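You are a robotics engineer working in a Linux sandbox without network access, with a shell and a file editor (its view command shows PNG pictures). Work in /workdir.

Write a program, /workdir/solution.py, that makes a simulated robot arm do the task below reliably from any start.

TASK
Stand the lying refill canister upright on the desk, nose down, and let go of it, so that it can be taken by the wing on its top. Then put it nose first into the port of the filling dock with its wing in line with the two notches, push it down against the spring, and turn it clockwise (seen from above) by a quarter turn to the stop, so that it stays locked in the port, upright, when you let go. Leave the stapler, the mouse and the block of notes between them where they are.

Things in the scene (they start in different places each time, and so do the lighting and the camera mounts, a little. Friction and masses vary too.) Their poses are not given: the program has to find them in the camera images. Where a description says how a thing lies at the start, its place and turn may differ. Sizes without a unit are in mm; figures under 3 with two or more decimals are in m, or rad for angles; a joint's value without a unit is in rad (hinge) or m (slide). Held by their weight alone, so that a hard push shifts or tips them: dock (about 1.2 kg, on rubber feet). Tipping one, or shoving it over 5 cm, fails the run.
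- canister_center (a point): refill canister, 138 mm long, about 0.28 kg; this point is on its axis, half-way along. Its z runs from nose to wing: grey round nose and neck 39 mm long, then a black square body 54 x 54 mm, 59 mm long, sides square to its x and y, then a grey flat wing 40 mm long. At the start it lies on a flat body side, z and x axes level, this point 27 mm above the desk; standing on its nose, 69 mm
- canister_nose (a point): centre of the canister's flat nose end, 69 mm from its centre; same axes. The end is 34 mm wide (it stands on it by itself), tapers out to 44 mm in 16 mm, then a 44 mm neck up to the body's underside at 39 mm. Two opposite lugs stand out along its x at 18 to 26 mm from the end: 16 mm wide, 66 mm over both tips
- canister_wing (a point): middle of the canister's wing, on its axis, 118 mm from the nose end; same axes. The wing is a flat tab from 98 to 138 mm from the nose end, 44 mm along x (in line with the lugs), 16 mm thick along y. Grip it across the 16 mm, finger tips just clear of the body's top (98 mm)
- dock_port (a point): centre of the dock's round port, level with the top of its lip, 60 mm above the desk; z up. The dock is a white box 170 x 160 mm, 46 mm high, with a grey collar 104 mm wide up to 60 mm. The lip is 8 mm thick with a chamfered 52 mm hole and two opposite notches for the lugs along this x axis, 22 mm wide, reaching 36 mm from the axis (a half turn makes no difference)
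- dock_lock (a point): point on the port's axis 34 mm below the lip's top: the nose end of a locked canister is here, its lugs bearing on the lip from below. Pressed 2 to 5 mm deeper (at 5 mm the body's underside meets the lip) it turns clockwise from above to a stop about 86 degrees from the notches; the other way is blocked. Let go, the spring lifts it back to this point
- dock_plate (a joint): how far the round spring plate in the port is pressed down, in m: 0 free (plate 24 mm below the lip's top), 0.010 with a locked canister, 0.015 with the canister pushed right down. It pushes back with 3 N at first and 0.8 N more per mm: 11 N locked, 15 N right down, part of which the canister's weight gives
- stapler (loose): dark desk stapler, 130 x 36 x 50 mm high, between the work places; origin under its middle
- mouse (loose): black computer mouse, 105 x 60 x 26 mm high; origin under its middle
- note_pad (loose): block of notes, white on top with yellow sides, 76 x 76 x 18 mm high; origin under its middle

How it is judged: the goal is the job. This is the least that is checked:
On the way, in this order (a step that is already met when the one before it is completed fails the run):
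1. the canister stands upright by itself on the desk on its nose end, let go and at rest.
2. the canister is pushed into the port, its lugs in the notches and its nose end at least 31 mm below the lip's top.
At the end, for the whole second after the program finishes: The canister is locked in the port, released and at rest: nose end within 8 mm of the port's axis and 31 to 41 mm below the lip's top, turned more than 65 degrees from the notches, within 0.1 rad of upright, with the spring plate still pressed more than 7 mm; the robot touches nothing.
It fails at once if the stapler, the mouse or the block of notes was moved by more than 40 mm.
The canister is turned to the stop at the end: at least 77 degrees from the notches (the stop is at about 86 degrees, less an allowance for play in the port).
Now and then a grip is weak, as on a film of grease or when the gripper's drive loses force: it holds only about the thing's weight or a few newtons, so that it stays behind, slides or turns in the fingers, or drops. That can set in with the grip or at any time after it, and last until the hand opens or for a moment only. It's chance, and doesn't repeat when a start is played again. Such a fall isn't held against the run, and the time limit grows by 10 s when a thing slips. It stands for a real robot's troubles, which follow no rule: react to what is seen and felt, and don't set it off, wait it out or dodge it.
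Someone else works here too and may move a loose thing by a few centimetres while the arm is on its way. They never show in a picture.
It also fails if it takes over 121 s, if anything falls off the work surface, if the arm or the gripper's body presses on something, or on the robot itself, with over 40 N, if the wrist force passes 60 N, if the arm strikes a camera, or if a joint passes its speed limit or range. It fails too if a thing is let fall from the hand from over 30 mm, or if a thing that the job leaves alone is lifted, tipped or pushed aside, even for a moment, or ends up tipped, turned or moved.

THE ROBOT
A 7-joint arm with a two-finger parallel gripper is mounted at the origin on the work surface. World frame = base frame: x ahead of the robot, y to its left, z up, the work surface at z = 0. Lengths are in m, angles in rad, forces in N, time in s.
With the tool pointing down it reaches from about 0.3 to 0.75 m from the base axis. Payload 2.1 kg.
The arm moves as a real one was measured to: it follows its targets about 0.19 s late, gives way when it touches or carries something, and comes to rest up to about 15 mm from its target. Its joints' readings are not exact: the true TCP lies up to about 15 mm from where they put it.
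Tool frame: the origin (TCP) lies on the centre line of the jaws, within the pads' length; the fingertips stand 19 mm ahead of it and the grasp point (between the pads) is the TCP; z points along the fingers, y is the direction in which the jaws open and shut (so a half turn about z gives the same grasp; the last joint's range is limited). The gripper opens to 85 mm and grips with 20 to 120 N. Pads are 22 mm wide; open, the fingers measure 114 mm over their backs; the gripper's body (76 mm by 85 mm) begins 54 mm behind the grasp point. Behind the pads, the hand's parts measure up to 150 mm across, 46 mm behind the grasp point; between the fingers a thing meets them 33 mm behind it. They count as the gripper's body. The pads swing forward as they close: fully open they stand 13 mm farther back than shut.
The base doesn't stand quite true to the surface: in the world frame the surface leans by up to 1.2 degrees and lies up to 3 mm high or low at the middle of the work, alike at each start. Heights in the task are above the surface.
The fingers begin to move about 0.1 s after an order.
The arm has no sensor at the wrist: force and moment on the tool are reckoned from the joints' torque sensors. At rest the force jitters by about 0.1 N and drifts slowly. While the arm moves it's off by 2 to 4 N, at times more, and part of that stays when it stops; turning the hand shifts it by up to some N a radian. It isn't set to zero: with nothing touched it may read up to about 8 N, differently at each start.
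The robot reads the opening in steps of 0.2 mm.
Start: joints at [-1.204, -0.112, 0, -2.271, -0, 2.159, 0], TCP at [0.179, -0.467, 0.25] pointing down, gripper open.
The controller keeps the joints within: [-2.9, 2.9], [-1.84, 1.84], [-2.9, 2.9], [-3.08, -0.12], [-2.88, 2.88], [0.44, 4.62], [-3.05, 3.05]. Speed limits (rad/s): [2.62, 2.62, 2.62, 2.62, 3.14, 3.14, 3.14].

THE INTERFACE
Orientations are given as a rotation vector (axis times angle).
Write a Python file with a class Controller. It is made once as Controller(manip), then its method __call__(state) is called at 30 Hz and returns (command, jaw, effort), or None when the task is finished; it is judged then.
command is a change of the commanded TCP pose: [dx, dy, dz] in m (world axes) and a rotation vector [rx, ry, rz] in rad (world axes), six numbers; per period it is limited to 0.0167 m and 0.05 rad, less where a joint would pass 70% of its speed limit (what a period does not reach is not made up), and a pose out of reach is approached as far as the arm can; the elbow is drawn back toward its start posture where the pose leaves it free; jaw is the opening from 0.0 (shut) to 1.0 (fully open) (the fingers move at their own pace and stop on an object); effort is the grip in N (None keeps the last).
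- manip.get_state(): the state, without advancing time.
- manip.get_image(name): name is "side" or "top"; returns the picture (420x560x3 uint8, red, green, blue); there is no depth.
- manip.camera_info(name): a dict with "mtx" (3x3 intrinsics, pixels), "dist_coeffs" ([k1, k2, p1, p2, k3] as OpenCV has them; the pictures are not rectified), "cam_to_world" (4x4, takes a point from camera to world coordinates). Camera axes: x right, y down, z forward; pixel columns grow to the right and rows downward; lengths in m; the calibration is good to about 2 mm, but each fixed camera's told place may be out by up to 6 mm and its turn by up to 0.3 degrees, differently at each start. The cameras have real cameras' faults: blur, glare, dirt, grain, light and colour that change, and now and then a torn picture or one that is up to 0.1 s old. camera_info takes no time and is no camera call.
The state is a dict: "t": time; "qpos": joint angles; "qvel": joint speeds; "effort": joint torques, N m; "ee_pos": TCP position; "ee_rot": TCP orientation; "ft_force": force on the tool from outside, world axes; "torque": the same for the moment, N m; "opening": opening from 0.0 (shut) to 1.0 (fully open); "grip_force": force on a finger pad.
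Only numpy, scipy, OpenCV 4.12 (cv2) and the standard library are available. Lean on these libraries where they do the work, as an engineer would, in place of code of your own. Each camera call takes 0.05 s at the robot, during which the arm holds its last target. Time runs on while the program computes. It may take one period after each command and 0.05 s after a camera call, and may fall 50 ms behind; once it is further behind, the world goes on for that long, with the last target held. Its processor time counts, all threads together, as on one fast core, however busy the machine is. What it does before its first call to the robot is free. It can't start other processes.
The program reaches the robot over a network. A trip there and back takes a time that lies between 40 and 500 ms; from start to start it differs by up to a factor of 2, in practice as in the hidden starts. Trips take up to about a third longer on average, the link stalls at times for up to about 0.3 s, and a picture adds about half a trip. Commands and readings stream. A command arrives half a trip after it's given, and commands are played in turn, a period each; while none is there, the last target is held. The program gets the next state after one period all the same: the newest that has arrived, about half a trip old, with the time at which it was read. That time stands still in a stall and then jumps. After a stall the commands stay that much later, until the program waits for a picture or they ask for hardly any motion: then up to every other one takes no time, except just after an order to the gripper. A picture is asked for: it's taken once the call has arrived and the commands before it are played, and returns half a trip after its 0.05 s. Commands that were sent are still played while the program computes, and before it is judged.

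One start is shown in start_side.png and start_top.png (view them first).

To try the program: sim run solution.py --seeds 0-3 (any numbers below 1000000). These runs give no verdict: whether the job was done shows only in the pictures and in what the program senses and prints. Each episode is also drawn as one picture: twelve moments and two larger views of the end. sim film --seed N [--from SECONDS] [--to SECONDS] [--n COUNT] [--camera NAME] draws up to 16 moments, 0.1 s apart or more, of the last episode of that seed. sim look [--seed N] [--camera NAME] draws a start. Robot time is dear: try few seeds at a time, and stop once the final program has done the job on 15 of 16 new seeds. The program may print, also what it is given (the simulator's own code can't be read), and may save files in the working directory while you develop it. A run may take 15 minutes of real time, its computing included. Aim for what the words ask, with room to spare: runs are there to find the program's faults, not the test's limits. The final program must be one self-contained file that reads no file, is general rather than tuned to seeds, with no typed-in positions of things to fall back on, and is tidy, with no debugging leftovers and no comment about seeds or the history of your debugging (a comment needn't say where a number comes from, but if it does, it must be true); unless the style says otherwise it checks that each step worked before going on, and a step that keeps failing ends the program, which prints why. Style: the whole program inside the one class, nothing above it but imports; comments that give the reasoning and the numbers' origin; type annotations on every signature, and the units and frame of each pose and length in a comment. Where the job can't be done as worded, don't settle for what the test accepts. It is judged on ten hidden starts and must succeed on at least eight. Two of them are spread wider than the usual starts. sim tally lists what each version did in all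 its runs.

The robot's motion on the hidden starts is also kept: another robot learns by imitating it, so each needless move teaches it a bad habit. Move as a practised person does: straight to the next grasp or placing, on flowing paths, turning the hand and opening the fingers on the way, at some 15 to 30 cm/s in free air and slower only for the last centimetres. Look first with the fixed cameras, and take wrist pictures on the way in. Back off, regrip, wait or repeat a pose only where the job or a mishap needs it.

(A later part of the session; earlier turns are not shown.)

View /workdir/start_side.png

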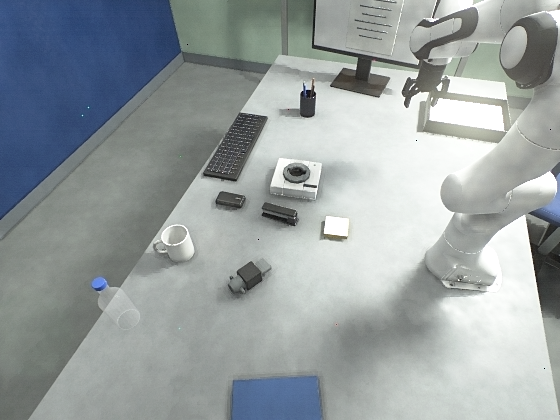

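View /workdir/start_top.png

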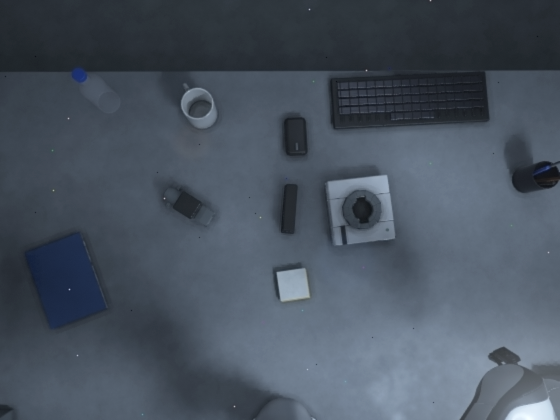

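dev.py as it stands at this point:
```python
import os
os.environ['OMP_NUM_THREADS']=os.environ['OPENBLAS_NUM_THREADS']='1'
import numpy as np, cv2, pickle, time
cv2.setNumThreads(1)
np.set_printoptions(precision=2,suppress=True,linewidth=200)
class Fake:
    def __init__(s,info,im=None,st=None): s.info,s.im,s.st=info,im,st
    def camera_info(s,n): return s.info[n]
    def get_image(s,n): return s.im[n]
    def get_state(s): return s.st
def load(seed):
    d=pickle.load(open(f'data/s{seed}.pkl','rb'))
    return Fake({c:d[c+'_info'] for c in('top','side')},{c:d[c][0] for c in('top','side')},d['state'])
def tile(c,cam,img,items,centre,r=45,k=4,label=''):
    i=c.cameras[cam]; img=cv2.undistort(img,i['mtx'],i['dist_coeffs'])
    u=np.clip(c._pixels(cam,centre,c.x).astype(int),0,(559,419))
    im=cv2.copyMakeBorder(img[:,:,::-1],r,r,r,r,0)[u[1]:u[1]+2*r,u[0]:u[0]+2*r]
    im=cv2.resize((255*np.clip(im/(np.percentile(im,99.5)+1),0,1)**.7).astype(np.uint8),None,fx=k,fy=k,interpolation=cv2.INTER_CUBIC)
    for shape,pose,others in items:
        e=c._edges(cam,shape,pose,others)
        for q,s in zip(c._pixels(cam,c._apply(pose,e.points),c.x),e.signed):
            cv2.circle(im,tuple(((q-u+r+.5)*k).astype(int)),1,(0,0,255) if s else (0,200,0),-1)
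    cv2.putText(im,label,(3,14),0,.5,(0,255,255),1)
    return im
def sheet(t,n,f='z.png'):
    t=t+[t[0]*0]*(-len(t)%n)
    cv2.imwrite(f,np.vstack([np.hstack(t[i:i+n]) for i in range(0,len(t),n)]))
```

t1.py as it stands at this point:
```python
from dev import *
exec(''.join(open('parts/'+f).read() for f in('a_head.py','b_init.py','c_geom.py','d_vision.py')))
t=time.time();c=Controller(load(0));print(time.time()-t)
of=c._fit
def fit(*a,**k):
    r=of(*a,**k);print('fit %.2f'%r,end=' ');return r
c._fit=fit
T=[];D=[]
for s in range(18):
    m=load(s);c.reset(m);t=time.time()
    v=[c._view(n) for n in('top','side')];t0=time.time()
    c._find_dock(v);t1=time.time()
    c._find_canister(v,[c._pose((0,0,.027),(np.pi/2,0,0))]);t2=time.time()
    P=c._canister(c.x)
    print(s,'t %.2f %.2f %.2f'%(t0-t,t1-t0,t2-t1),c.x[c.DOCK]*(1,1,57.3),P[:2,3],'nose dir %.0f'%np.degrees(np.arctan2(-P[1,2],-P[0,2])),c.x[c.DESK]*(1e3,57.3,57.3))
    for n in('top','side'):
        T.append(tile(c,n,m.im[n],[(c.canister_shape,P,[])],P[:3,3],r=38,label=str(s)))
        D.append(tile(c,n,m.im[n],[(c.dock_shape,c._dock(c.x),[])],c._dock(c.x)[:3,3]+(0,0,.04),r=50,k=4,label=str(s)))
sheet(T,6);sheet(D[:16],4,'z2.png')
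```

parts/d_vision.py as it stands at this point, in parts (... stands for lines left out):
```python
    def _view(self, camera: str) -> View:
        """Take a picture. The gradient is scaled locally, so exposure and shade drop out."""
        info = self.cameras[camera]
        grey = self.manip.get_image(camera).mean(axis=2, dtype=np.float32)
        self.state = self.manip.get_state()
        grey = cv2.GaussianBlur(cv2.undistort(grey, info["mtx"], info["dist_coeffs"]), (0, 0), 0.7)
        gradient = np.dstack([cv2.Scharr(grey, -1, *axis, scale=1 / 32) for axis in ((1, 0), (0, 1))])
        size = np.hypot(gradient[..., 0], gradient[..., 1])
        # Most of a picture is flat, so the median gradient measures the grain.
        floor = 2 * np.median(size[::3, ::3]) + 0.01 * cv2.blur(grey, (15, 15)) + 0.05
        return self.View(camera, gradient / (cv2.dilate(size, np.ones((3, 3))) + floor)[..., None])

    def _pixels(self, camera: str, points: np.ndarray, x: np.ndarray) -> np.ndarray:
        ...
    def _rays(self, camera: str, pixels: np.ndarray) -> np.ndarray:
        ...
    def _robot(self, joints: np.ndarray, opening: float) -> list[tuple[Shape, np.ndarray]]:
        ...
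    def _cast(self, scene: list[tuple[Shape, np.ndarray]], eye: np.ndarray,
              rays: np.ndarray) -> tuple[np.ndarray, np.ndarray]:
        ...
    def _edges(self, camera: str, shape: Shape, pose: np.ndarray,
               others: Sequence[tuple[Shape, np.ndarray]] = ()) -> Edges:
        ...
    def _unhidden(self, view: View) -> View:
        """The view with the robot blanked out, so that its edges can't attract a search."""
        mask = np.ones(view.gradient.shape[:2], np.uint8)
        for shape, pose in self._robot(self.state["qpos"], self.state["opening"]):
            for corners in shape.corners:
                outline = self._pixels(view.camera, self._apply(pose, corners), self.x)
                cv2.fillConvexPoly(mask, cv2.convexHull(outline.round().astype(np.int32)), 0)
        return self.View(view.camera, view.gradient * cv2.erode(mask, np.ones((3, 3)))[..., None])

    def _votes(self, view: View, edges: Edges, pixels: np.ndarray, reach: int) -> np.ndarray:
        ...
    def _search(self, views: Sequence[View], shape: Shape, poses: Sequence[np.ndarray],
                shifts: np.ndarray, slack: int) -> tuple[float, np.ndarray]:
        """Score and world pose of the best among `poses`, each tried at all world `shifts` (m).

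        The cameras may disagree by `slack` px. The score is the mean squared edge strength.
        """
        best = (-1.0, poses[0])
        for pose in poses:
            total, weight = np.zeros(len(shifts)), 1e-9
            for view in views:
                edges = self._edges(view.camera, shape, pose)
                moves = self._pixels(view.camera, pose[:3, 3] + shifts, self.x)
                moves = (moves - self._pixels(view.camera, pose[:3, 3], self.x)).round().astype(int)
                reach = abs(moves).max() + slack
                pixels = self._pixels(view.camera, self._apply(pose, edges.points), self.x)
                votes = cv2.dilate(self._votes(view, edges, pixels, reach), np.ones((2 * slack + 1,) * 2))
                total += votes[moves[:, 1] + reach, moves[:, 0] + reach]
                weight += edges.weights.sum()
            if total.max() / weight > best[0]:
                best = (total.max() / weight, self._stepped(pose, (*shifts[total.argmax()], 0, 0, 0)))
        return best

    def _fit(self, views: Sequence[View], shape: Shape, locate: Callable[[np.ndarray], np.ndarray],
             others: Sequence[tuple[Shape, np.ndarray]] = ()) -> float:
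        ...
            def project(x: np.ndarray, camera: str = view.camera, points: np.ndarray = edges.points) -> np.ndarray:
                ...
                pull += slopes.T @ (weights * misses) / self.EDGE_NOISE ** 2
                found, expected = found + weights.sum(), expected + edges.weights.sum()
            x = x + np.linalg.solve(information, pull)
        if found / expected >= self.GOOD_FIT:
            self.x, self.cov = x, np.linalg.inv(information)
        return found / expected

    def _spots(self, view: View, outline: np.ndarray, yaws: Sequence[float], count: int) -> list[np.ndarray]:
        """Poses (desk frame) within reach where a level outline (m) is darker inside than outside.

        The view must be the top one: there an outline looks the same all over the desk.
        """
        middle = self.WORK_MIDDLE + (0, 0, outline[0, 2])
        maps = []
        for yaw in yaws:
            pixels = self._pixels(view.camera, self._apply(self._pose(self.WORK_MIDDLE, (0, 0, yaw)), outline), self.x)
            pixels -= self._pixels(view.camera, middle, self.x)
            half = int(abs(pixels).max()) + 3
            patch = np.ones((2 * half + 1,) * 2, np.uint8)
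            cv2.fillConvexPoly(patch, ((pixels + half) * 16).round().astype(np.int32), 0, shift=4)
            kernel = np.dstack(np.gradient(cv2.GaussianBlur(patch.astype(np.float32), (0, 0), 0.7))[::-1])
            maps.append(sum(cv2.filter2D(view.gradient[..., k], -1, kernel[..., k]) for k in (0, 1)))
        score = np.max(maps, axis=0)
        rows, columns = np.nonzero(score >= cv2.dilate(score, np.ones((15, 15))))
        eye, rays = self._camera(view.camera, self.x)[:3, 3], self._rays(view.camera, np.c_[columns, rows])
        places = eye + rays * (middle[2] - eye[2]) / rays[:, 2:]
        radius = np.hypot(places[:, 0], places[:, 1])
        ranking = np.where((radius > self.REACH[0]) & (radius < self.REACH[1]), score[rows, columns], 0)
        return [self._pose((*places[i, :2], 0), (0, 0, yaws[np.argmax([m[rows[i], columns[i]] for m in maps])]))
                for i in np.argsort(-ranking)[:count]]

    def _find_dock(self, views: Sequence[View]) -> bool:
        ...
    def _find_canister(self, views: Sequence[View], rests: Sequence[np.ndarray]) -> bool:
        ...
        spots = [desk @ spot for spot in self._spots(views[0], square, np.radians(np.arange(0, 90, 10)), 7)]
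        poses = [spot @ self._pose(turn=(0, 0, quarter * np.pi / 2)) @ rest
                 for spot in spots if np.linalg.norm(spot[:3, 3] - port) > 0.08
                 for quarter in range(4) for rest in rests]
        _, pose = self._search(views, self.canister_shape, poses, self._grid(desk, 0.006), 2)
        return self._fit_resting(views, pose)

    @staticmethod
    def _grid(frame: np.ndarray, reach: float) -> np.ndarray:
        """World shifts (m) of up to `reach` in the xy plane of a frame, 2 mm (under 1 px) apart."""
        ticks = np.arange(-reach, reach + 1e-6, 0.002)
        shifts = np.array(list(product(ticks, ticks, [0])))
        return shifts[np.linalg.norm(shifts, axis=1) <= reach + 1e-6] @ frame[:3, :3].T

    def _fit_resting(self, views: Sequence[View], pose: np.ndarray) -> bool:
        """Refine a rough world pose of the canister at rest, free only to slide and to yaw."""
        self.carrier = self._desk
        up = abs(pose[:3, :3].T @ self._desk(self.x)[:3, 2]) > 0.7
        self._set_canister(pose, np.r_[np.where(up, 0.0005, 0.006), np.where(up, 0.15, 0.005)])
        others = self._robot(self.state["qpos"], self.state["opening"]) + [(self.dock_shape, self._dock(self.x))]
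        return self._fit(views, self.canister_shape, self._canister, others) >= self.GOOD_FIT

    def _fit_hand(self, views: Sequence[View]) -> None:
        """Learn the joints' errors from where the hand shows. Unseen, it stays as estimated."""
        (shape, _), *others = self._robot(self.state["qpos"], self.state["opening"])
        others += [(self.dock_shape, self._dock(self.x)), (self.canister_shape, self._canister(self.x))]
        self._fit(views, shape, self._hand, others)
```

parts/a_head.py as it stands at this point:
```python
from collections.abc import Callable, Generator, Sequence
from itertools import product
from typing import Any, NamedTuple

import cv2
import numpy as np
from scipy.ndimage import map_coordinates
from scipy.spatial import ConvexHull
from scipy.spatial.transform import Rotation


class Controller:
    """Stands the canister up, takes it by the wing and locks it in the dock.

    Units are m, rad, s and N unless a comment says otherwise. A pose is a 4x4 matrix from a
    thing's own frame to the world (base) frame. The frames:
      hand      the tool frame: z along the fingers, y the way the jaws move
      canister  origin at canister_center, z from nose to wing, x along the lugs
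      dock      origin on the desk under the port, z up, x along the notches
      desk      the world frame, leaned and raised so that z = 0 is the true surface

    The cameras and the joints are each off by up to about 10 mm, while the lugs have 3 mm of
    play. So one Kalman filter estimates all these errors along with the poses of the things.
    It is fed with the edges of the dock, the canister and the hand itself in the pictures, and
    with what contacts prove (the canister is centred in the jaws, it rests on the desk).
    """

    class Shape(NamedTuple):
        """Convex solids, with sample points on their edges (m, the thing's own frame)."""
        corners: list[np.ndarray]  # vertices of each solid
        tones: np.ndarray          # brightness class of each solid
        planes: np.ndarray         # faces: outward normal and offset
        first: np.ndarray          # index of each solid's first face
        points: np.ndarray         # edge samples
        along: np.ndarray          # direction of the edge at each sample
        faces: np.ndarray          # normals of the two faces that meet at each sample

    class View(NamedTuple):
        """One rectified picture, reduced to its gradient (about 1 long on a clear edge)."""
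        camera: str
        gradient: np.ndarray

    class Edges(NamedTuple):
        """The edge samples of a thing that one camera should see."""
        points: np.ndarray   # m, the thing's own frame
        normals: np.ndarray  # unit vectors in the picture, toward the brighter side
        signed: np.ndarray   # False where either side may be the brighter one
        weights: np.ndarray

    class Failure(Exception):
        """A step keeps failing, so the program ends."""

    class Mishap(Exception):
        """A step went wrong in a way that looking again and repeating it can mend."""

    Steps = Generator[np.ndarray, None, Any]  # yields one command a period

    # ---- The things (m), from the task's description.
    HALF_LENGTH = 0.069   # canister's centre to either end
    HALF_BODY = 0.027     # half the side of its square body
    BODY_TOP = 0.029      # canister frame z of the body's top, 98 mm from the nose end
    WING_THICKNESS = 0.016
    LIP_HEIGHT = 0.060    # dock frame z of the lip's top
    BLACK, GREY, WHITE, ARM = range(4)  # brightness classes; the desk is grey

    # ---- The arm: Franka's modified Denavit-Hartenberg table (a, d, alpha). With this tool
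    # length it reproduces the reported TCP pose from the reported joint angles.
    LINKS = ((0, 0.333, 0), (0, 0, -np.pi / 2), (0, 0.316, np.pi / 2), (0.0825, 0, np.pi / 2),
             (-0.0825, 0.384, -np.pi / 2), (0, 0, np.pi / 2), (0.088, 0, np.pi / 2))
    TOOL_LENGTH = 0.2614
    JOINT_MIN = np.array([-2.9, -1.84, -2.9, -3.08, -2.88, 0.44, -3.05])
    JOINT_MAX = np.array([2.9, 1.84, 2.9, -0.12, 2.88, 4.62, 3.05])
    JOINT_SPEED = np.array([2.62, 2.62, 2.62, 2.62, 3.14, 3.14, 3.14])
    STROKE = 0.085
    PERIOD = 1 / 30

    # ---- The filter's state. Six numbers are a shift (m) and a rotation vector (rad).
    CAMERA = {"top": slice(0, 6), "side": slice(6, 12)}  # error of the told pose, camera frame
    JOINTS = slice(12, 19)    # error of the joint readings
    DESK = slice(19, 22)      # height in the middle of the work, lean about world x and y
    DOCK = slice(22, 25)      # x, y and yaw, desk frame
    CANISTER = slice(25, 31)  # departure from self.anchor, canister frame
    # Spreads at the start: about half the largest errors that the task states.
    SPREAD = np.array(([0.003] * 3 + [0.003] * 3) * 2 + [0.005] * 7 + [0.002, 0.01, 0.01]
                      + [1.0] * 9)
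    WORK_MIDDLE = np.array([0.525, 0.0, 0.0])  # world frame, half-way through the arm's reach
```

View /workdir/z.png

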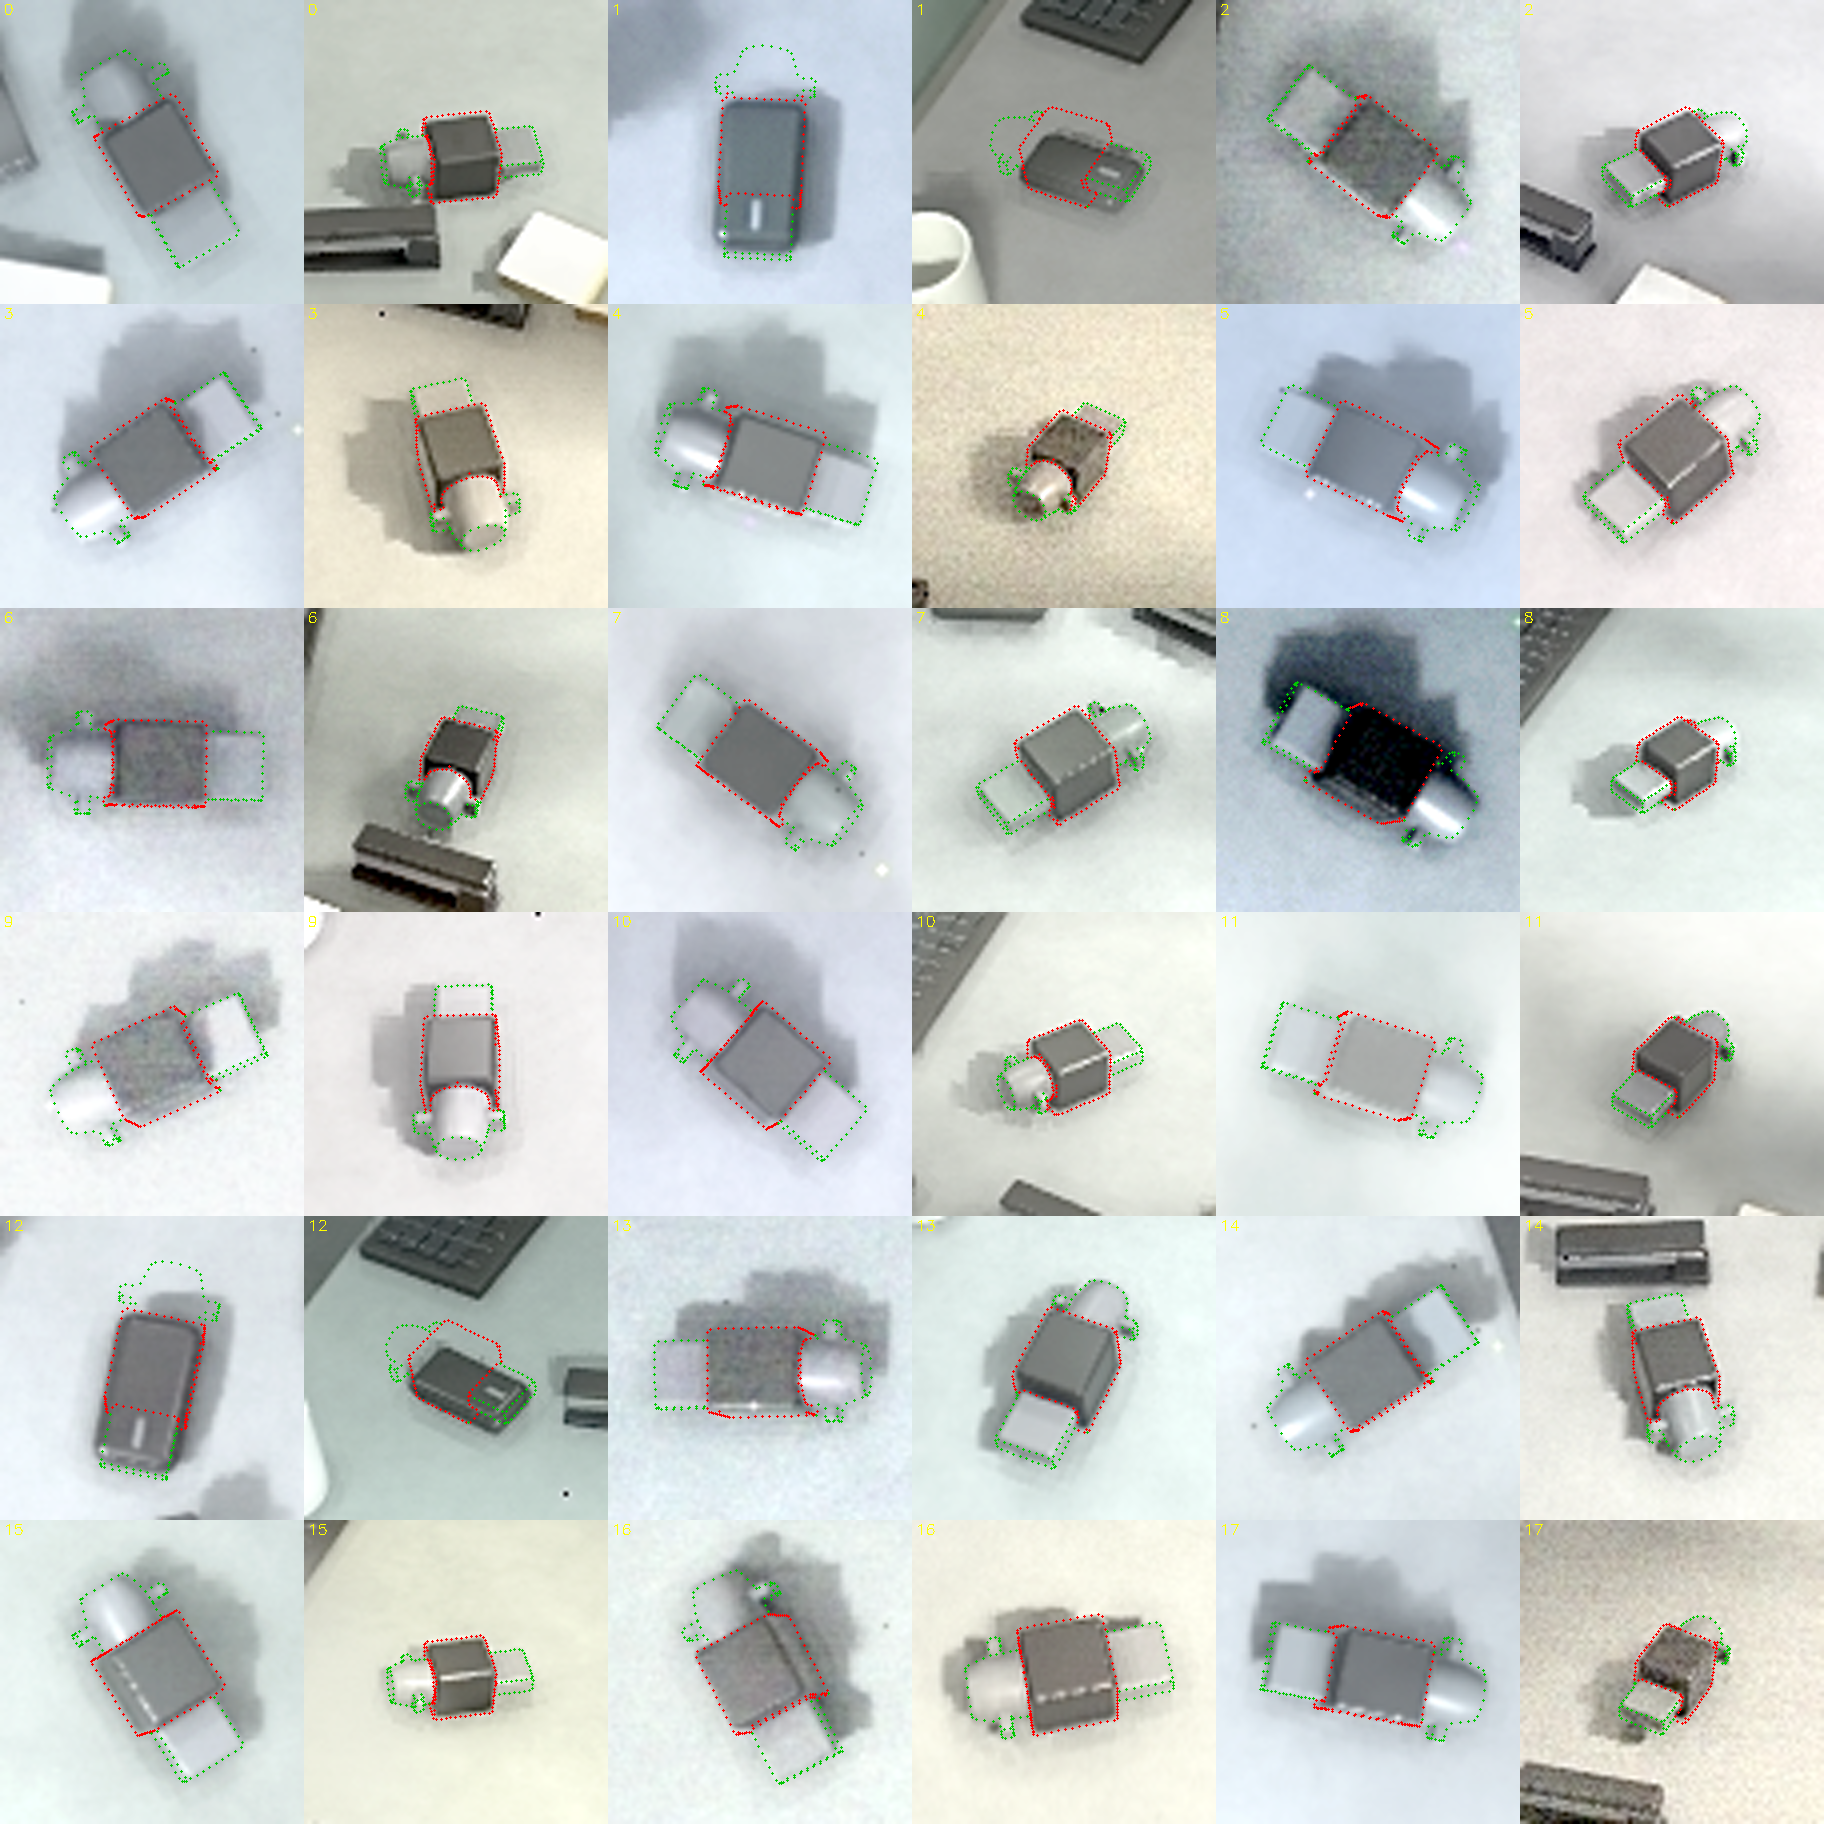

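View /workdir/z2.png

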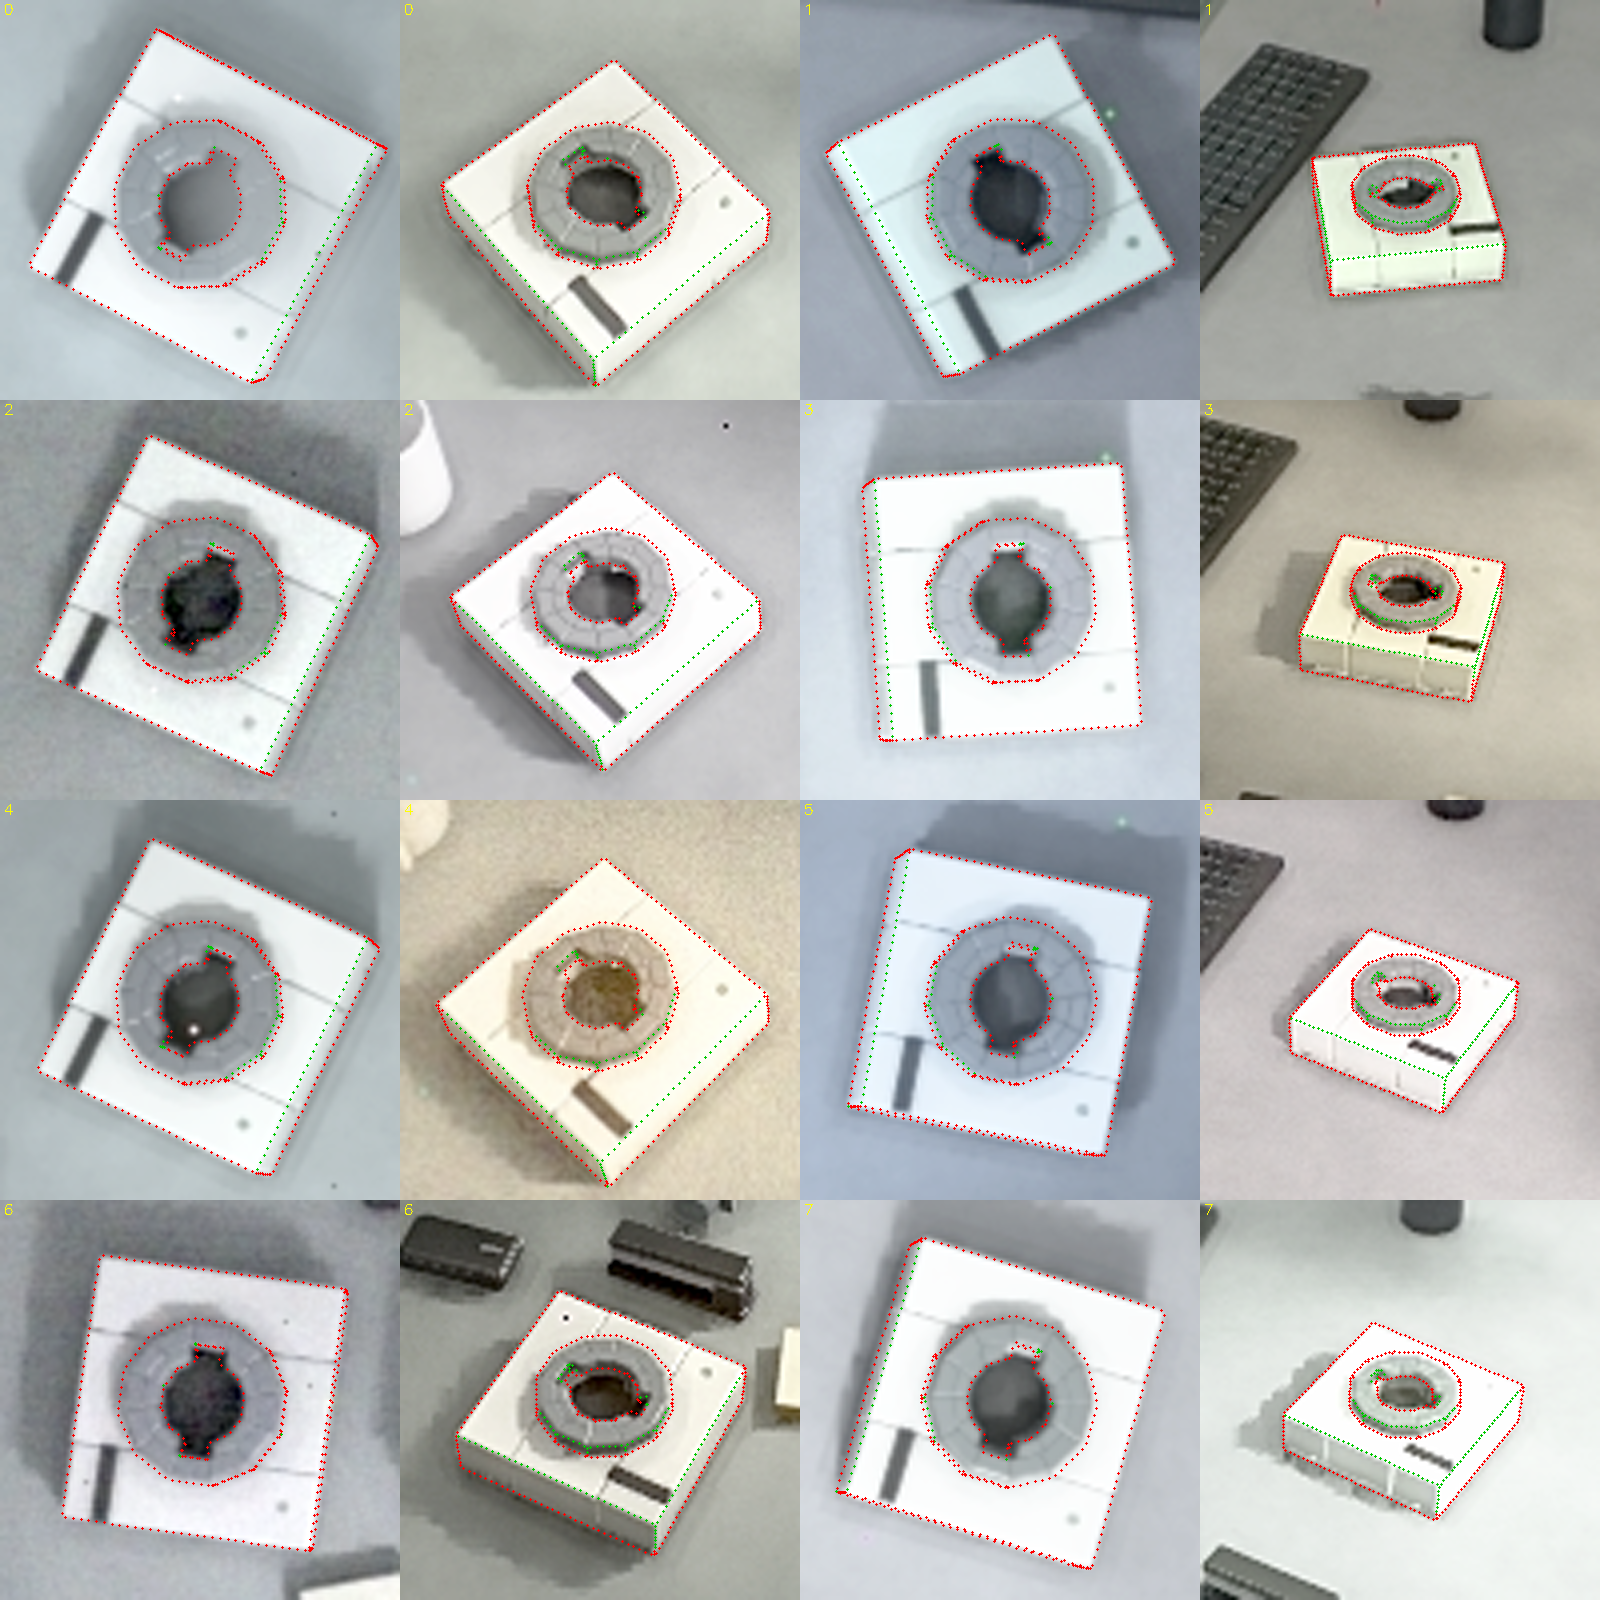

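```bash
cd /workdir; cat > t2.py <<'E'
from dev import *
exec(''.join(open('parts/'+f).read() for f in('a_head.py','b_init.py','c_geom.py','d_vision.py')))
c=Controller(load(0))
for s in (1,12,8,14,16):
    m=load(s);c.reset(m)
    v=[c._view(n) for n in('top','side')]
    c._find_dock(v)
    square = np.array([(1, 1, 2), (1, -1, 2), (-1, -1, 2), (-1, 1, 2)]) * .027* (1.04, 1.04, 1)
    print(s)
    for p in c._spots(v[0],square,np.radians(np.arange(0,90,10)),12):
        p=c._desk(c.x)@p
        print(p[:2,3],'%.0f'%np.degrees(np.arctan2(p[1,0],p[0,0])),[np.array([c._search(v,c.canister_shape,[p@c._pose(turn=(0,0,k*np.pi/2))@c._pose((0,0,.027),(np.pi/2,0,0))],c._grid(np.eye(4),g),sl)[0] for k in range(4)]) for g,sl in((.006,2),(.016,1))])
E
python3 t2.py
```

```text
1
[0.78 0.03] 0 [array([0.19, 0.21, 0.2 , 0.23]), array([0.18, 0.21, 0.18, 0.22])]
[0.74 0.03] 0 [array([0.19, 0.2 , 0.21, 0.18]), array([0.19, 0.19, 0.19, 0.18])]
[0.52 0.31] 0 [array([0.15, 0.13, 0.16, 0.14]), array([0.15, 0.13, 0.16, 0.14])]
[ 0.54 -0.06] 10 [array([0.15, 0.13, 0.14, 0.13]), array([0.15, 0.13, 0.13, 0.13])]
[ 0.18 -0.56] 40 [array([0.08, 0.08, 0.07, 0.09]), array([0.08, 0.08, 0.07, 0.09])]
[ 0.1  -0.65] 0 [array([0.15, 0.14, 0.18, 0.15]), array([0.15, 0.13, 0.18, 0.15])]
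[ 0.59 -0.43] 30 [array([0.16, 0.1 , 0.15, 0.09]), array([0.16, 0.1 , 0.15, 0.09])]
[ 0.52 -0.26] 20 [array([0.17, 0.16, 0.14, 0.16]), array([0.17, 0.16, 0.14, 0.16])]
[ 0.54 -0.04] 10 [array([0.16, 0.17, 0.15, 0.18]), array([0.16, 0.17, 0.15, 0.2 ])]
[ 0.77 -0.15] 80 [array([0.18, 0.18, 0.18, 0.18]), array([0.19, 0.18, 0.18, 0.21])]
[ 0.61 -0.28] 10 [array([0.17, 0.14, 0.17, 0.14]), array([0.17, 0.16, 0.17, 0.16])]
[0.47 0.36] 70 [array([0.31, 0.18, 0.34, 0.17]), array([0.31, 0.18, 0.34, 0.17])]
12
[0.72 0.04] 80 [array([0.26, 0.26, 0.22, 0.26]), array([0.25, 0.26, 0.21, 0.26])]
[0.76 0.03] 80 [array([0.24, 0.24, 0.27, 0.23]), array([0.24, 0.24, 0.26, 0.22])]
[ 0.18 -0.57] 30 [array([0.09, 0.1 , 0.08, 0.09]), array([0.09, 0.1 , 0.08, 0.09])]
[0.42 0.15] 80 [array([0.17, 0.16, 0.14, 0.15]), array([0.16, 0.15, 0.16, 0.15])]
[ 0.47 -0.22] 40 [array([0.21, 0.17, 0.2 , 0.16]), array([0.21, 0.16, 0.19, 0.16])]
[0.38 0.66] 70 [array([0.14, 0.13, 0.11, 0.12]), array([0.14, 0.13, 0.11, 0.12])]
[ 0.57 -0.01] 40 [array([0.2 , 0.2 , 0.18, 0.18]), array([0.19, 0.2 , 0.18, 0.18])]
[0.06 0.7 ] 0 [array([0.12, 0.07, 0.09, 0.07]), array([0.11, 0.09, 0.09, 0.08])]
[0.43 0.19] 70 [array([0.19, 0.27, 0.19, 0.28]), array([0.19, 0.27, 0.19, 0.31])]
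[0.63 0.  ] 10 [array([0.21, 0.22, 0.2 , 0.22]), array([0.2 , 0.22, 0.2 , 0.22])]
[0.5 0.5] 70 [array([0.11, 0.09, 0.12, 0.1 ]), array([0.13, 0.09, 0.15, 0.09])]
[0.46 0.15] 80 [array([0.14, 0.15, 0.15, 0.15]), array([0.14, 0.16, 0.15, 0.16])]
8
[0.64 0.36] 20 [array([0.17, 0.22, 0.18, 0.18]), array([0.17, 0.22, 0.18, 0.19])]
[ 0.74 -0.03] 70 [array([0.21, 0.2 , 0.23, 0.21]), array([0.22, 0.19, 0.23, 0.19])]
[ 0.58 -0.29] 70 [array([0.21, 0.3 , 0.19, 0.27]), array([0.21, 0.3 , 0.19, 0.27])]
[ 0.58 -0.01] 70 [array([0.21, 0.19, 0.22, 0.2 ]), array([0.2 , 0.19, 0.21, 0.2 ])]
[0.67 0.27] 20 [array([0.15, 0.21, 0.15, 0.19]), array([0.15, 0.21, 0.15, 0.19])]
[ 0.69 -0.01] 70 [array([0.22, 0.16, 0.21, 0.14]), array([0.21, 0.14, 0.21, 0.14])]
[0.54 0.29] 80 [array([0.2 , 0.19, 0.2 , 0.19]), array([0.2 , 0.21, 0.2 , 0.19])]
[ 0.51 -0.  ] 70 [array([0.21, 0.16, 0.19, 0.16]), array([0.22, 0.18, 0.21, 0.21])]
[0.54 0.27] 0 [array([0.2 , 0.21, 0.21, 0.2 ]), array([0.2 , 0.2 , 0.21, 0.19])]
[ 0.17 -0.57] 40 [array([0.09, 0.09, 0.06, 0.09]), array([0.09, 0.09, 0.06, 0.09])]
[0.58 0.28] 30 [array([0.19, 0.16, 0.18, 0.2 ]), array([0.19, 0.17, 0.18, 0.2 ])]
[0.55 0.  ] 70 [array([0.21, 0.16, 0.22, 0.17]), array([0.21, 0.16, 0.22, 0.17])]
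14
[0.5  0.14] 30 [array([0.31, 0.21, 0.26, 0.22]), array([0.31, 0.21, 0.26, 0.22])]
[0.77 0.02] 0 [array([0.18, 0.19, 0.18, 0.23]), array([0.18, 0.19, 0.18, 0.23])]
[0.73 0.02] 0 [array([0.19, 0.19, 0.19, 0.17]), array([0.19, 0.19, 0.19, 0.17])]
[0.6  0.04] 20 [array([0.16, 0.19, 0.15, 0.2 ]), array([0.16, 0.19, 0.15, 0.2 ])]
[0.52 0.11] 40 [array([0.16, 0.14, 0.19, 0.15]), array([0.15, 0.13, 0.19, 0.14])]
[0.54 0.02] 20 [array([0.2 , 0.25, 0.18, 0.23]), array([0.2 , 0.25, 0.18, 0.23])]
[ 0.17 -0.56] 30 [array([0.08, 0.09, 0.07, 0.09]), array([0.08, 0.1 , 0.06, 0.09])]
[0.52 0.58] 10 [array([0.11, 0.09, 0.12, 0.09]), array([0.11, 0.09, 0.12, 0.1 ])]
[ 0.64 -0.15] 60 [array([0.21, 0.18, 0.2 , 0.18]), array([0.21, 0.19, 0.2 , 0.19])]
[ 0.11 -0.63] 80 [array([0.1 , 0.14, 0.12, 0.14]), array([0.11, 0.14, 0.13, 0.12])]
[ 0.4  -0.04] 0 [array([0.14, 0.16, 0.15, 0.18]), array([0.14, 0.15, 0.15, 0.17])]
[0.34 0.63] 20 [array([0.16, 0.16, 0.18, 0.15]), array([0.16, 0.16, 0.18, 0.15])]
16
[0.68 0.03] 0 [array([0.22, 0.2 , 0.23, 0.19]), array([0.22, 0.2 , 0.23, 0.19])]
[0.72 0.03] 0 [array([0.21, 0.2 , 0.23, 0.23]), array([0.21, 0.2 , 0.23, 0.23])]
[ 0.62 -0.04] 80 [array([0.2 , 0.17, 0.2 , 0.18]), array([0.2 , 0.17, 0.2 , 0.18])]
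[0.47 0.32] 30 [array([0.21, 0.31, 0.23, 0.34]), array([0.21, 0.31, 0.22, 0.34])]
[0.51 0.3 ] 0 [array([0.13, 0.12, 0.13, 0.13]), array([0.13, 0.12, 0.13, 0.13])]
[ 0.18 -0.57] 30 [array([0.08, 0.09, 0.07, 0.09]), array([0.08, 0.09, 0.07, 0.09])]
[ 0.77 -0.14] 0 [array([0.21, 0.21, 0.2 , 0.21]), array([0.21, 0.21, 0.2 , 0.21])]
[ 0.58 -0.22] 50 [array([0.18, 0.16, 0.17, 0.15]), array([0.19, 0.16, 0.18, 0.17])]
[ 0.55 -0.03] 80 [array([0.21, 0.15, 0.19, 0.16]), array([0.21, 0.15, 0.19, 0.16])]
[0.5  0.53] 20 [array([0.12, 0.08, 0.12, 0.09]), array([0.12, 0.11, 0.12, 0.13])]
[ 0.12 -0.62] 60 [array([0.11, 0.13, 0.11, 0.17]), array([0.11, 0.14, 0.1 , 0.16])]
[ 0.39 -0.06] 0 [array([0.14, 0.15, 0.14, 0.15]), array([0.13, 0.14, 0.14, 0.14])]
```

```bash
cd /workdir; python3 - <<'E'
import re
p='parts/d_vision.py';s=open(p).read()
a=s.index('    def _spots(');b=s.index('    @staticmethod\n    def _grid')
s=s[:a]+'''    def _spots(self, views: Sequence[View], dark: np.ndarray, bright: np.ndarray,
               yaws: np.ndarray, count: int) -> list[np.ndarray]:
        """World poses on the desk, within reach, where a pattern of points fits best.

        In every view all `bright` points should outshine all `dark` ones (m, the pose's frame).
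        """
        cell, near, far = 0.005, *self.REACH
        xs, ys = np.meshgrid(np.arange(0, far, cell), np.arange(-far, far, cell))
        desk, contrast = self._desk(self.x), np.zeros((len(yaws), *xs.shape), np.float32)
        for view, (k, yaw) in product(views, enumerate(yaws)):
            lens = self.cameras[view.camera]["mtx"] @ (np.linalg.inv(self._camera(view.camera, self.x)) @ desk)[:3]
            shades = []
            for x, y, z in self._apply(self._pose((0, -far, 0), (0, 0, yaw)), np.vstack([dark, bright])):
                warp = lens @ np.array([[cell, 0, x], [0, cell, y], [0, 0, z], [0, 0, 1]])
                shades.append(cv2.warpPerspective(view.shade, warp, xs.shape[::-1], borderMode=cv2.BORDER_REPLICATE,
                                                  flags=cv2.WARP_INVERSE_MAP | cv2.INTER_NEAREST))
            # Squashed, so that a fair contrast in both views beats a great one in just one.
            contrast[k] += np.tanh(3 * (np.min(shades[len(dark):], 0) - np.max(shades[:len(dark)], 0)))
        score = np.where((np.hypot(xs, ys) > near) & (np.hypot(xs, ys) < far), contrast.max(0), -9)
        peaks = np.argwhere(score >= cv2.dilate(score, np.ones((11, 11))))
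        return [desk @ self._pose((xs[i, j], ys[i, j], 0), (0, 0, yaws[contrast[:, i, j].argmax()]))
                for i, j in peaks[np.argsort(-score[tuple(peaks.T)])[:count]]]

    def _find_dock(self, views: Sequence[View]) -> bool:
        """Find the dock anywhere in reach, by its dark port and collar on the white box."""
        desk, still = self._desk(self.x), np.zeros((1, 3))
        dark, bright = self._rings([(0.012, 0.05), (0.042, self.LIP_HEIGHT)], 4), self._rings([(0.069, 0.046)], 6)
        spots = self._spots(views, dark, bright, np.radians([0, 20, 40]), 3)
        _, pose = self._search(views, self.dock_shape, spots, still, 7)[0]
        _, pose = self._search(views[:1], self.dock_shape, self._turned(pose, range(0, 90, 6)), still, 7)[0]
        # The box is nearly square, so both cameras decide which way the notches run.
        _, pose = self._search(views, self.dock_shape, self._turned(pose, (-3, 0, 3, 87, 90, 93)), still, 7)[0]
        self.x[self.DOCK] = self._step(np.eye(4), np.linalg.inv(desk) @ pose)[[0, 1, 5]]
        self.cov[self.DOCK] = self.cov[:, self.DOCK] = 0
        self._loosen(self.DOCK, (0.02, 0.02, 0.1))
        return self._fit(views, self.dock_shape, self._dock) >= self.GOOD_FIT

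    def _find_canister(self, views: Sequence[View], rests: Sequence[np.ndarray]) -> bool:
        """Find the canister anywhere in reach: a black square between two grey ends.

        `rests` are the ways it may rest, as poses in the desk frame with any long axis along y.
        """
        dark = self._box((-0.015, 0.015), (-0.016, 0.016), (2 * self.HALF_BODY,))
        bright = self._box((0,), (-0.054, 0.054), (0.04,))
        spots = self._spots(views, dark, bright, np.radians(np.arange(0, 180, 20)), 4)
        poses = [pose for spot, rest in product(spots, rests)
                 for pose in self._turned(spot @ rest, (-16, 0, 16, 164, 180, 196))]
        return self._find_resting(views, poses, 0.014)

    def _turned(self, pose: np.ndarray, degrees: Sequence[float]) -> list[np.ndarray]:
        """A world pose turned about the desk's normal by each of the angles (degrees)."""
        up = self._desk(self.x)[:3, 2]
        return [self._stepped(pose, (0, 0, 0, *np.radians(angle) * up)) for angle in degrees]

'''+s[b:]
a=s.index('    def _fit_resting(');b=s.index('    def _fit_hand')
s=s[:a]+'''    def _find_resting(self, views: Sequence[View], poses: Sequence[np.ndarray], reach: float) -> bool:
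        """Find the canister at rest within `reach` (m) of one of the world poses.

        The best three rough matches are fitted, free only to slide and to yaw; the best fit wins.
        """
        desk, before = self._desk(self.x), (self.x, self.cov, self.anchor, self.carrier)
        others = self._robot(self.state["qpos"], self.state["opening"]) + [(self.dock_shape, self._dock(self.x))]
        clear = [self._unhidden(view) for view in views]
        best, kept = self.GOOD_FIT, before
        for _, pose in self._search(clear, self.canister_shape, poses, self._grid(desk, reach), 1)[:3]:
            self.x, self.cov, self.carrier = before[0].copy(), before[1].copy(), self._desk
            up = abs(pose[:3, :3].T @ desk[:3, 2]) > 0.7
            self._set_canister(pose, np.r_[np.where(up, 0.0005, 0.006), np.where(up, 0.2, 0.005)])
            fit = self._fit(views, self.canister_shape, self._canister, others)
            if fit > best:
                best, kept = fit, (self.x, self.cov, self.anchor, self.carrier)
        self.x, self.cov, self.anchor, self.carrier = kept
        return kept is not before

'''+s[b:]
s=s.replace('''slack: int) -> tuple[float, np.ndarray]:
        """Score and world pose of the best among `poses`, each tried at all world `shifts` (m).''','''slack: int) -> list[tuple[float, np.ndarray]]:
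        """Each of the world `poses` at its best world shift (m), with its score, the best first.''')
s=s.replace("        best = (-1.0, poses[0])\n","        matches = []\n")
s=s.replace('''            if total.max() / weight > best[0]:
                best = (total.max() / weight, self._stepped(pose, (*shifts[total.argmax()], 0, 0, 0)))
        return best
''','''            matches.append((total.max() / weight, self._stepped(pose, (*shifts[total.argmax()], 0, 0, 0))))
        return sorted(matches, key=itemgetter(0), reverse=True)
''')
s=s.replace('''        return self.View(camera, gradient / (cv2.dilate(size, np.ones((3, 3))) + floor)[..., None])''','''        gradient /= (cv2.dilate(size, np.ones((3, 3))) + floor)[..., None]
        return self.View(camera, gradient, np.log(cv2.GaussianBlur(grey, (0, 0), 1.2) + 3))''')
s=s.replace("return self.View(view.camera, view.gradient * cv2.erode(mask, np.ones((3, 3)))[..., None])","return view._replace(gradient=view.gradient * cv2.erode(mask, np.ones((3, 3)))[..., None])")
open(p,'w').write(s)
p='parts/a_head.py';s=open(p).read()
s=s.replace("from typing","from operator import itemgetter\nfrom typing").replace("from scipy.ndimage import map_coordinates\n","")
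s=s.replace('''        """One rectified picture, reduced to its gradient (about 1 long on a clear edge)."""
        camera: str
        gradient: np.ndarray
''','''        """One rectified picture."""
        camera: str
        gradient: np.ndarray  # about 1 long on a clear edge
        shade: np.ndarray     # logarithm of the brightness
''')
open(p,'w').write(s)
s=open('t1.py').read()
s=s.replace("c._fit=fit\n","""c._fit=fit
osr=c._search
def sr(*a):
    r=osr(*a)
    if a[1] is c.canister_shape: print(np.array([x[0] for x in r[:5]]),['%.0f'%np.degrees(np.arctan2(-P[1,2],-P[0,2])) for _,P in r[:3]],end=' ')
    return r
c._search=sr
""")
open('t1.py','w').write(s)
E
python3 t1.py
```

```text
0.6563162803649902
fit 0.59 [0.35 0.33 0.25 0.24 0.24] ['30', '-150', '-166'] fit 0.42 fit 0.38 fit 0.36 0 t 0.02 0.21 0.13 [  0.51   0.29 152.26] [ 0.5 -0.1] nose dir 29 [-2.12  0.33  0.28]
fit 0.65 [0.27 0.26 0.25 0.25 0.19] ['-10', '154', '-26'] fit 0.40 fit 0.36 fit 0.40 1 t 0.02 0.20 0.14 [ 0.61 -0.31 25.63] [0.47 0.36] nose dir -18 [-1.56  0.64  0.44]
fit 0.59 [0.29 0.26 0.21 0.21 0.2 ] ['-130', '50', '-114'] fit 0.37 fit 0.33 fit 0.36 2 t 0.02 0.19 0.13 [  0.64   0.28 156.6 ] [ 0.47 -0.15] nose dir -127 [-1.33  0.36  0.18]
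fit 0.54 [0.3  0.25 0.24 0.23 0.21] ['130', '-50', '114'] fit 0.41 fit 0.35 fit 0.43 3 t 0.02 0.19 0.13 [ 0.57 -0.29  4.91] [0.49 0.18] nose dir 125 [-0.56 -0.08  0.02]
fit 0.56 [0.32 0.3  0.23 0.23 0.19] ['70', '-110', '86'] fit 0.42 fit 0.36 fit 0.40 4 t 0.02 0.19 0.13 [  0.6    0.33 155.89] [ 0.45 -0.2 ] nose dir 73 [-2.03  0.17  0.12]
fit 0.61 [0.28 0.27 0.25 0.24 0.2 ] ['-110', '70', '-126'] fit 0.39 fit 0.35 fit 0.38 5 t 0.02 0.21 0.13 [  0.54  -0.3  167.72] [0.6  0.27] nose dir -115 [-1.66  0.18  0.11]
fit 0.59 [0.37 0.32 0.21 0.21 0.21] ['90', '-90', '-54'] fit 0.43 fit 0.36 fit 0.58 6 t 0.02 0.19 0.12 [  0.54   0.14 172.87] [0.53 0.14] nose dir -54 [-1.09  0.35  0.16]
fit 0.52 [0.33 0.31 0.27 0.27 0.21] ['-130', '50', '66'] fit 0.43 fit 0.39 fit 0.40 7 t 0.02 0.19 0.12 [  0.5   -0.27 164.35] [0.6  0.17] nose dir -124 [-0.97  0.02  0.3 ]
fit 0.56 [0.19 0.19 0.19 0.18 0.18] ['-66', '-50', '146'] fit 0.00 fit 0.00 fit 0.00 8 t 0.02 0.19 0.10 [ 0.54  0.29 16.53] [ 0. -0.] nose dir 114 [-0.09  0.46  0.2 ]
fit 0.50 [0.31 0.28 0.23 0.23 0.23] ['110', '-70', '126'] fit 0.41 fit 0.35 fit 0.37 9 t 0.02 0.19 0.12 [ 0.64 -0.17 15.96] [0.62 0.25] nose dir 113 [-0.79  0.37  0.33]
fit 0.58 [0.37 0.34 0.26 0.25 0.24] ['50', '-130', '-114'] fit 0.46 fit 0.41 fit 0.37 10 t 0.02 0.19 0.13 [  0.66   0.21 159.72] [ 0.63 -0.15] nose dir 50 [-1.74  0.54  0.34]
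fit 0.40 [0.33 0.27 0.24 0.24 0.24] ['-110', '70', '-94'] fit 0.38 fit 0.29 fit 0.30 11 t 0.02 0.19 0.13 [  0.52   0.22 153.04] [ 0.53 -0.18] nose dir -108 [-0.75  0.07  0.17]
fit 0.61 [0.19 0.18 0.18 0.17 0.17] ['154', '-26', '170'] fit 0.21 fit 0.21 fit 0.20 12 t 0.02 0.19 0.13 [  0.47  -0.23 161.64] [0.43 0.2 ] nose dir 159 [-1.51  0.27  0.11]
fit 0.54 [0.18 0.18 0.18 0.17 0.17] ['14', '-166', '74'] fit 0.32 fit 0.00 fit 0.21 13 t 0.02 0.22 0.12 [  0.61  -0.29 166.31] [ 0.59 -0.29] nose dir 11 [-1.08  0.47  0.2 ]
fit 0.63 [0.24 0.22 0.21 0.2  0.19] ['34', '-146', '-146'] fit 0.27 fit 0.26 fit 0.00 14 t 0.02 0.22 0.12 [ 0.64 -0.15 20.89] [0.49 0.15] nose dir 36 [-0.89  0.32  0.32]
fit 0.57 [0.38 0.34 0.26 0.25 0.25] ['30', '-150', '46'] fit 0.46 fit 0.42 fit 0.44 15 t 0.02 0.21 0.13 [  0.47   0.25 153.94] [ 0.59 -0.25] nose dir 32 [-1.39  0.54  0.05]
fit 0.58 [0.31 0.31 0.24 0.23 0.2 ] ['-150', '30', '14'] fit 0.39 fit 0.42 fit 0.37 16 t 0.02 0.19 0.13 [  0.58  -0.23 171.32] [0.47 0.32] nose dir 27 [-0.87  0.03  0.07]
fit 0.59 [0.3  0.28 0.24 0.22 0.22] ['-94', '86', '-110'] fit 0.41 fit 0.33 fit 0.40 17 t 0.02 0.19 0.13 [  0.52   0.14 172.5 ] [ 0.5  -0.22] nose dir -100 [-0.77  0.42  0.23]
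```

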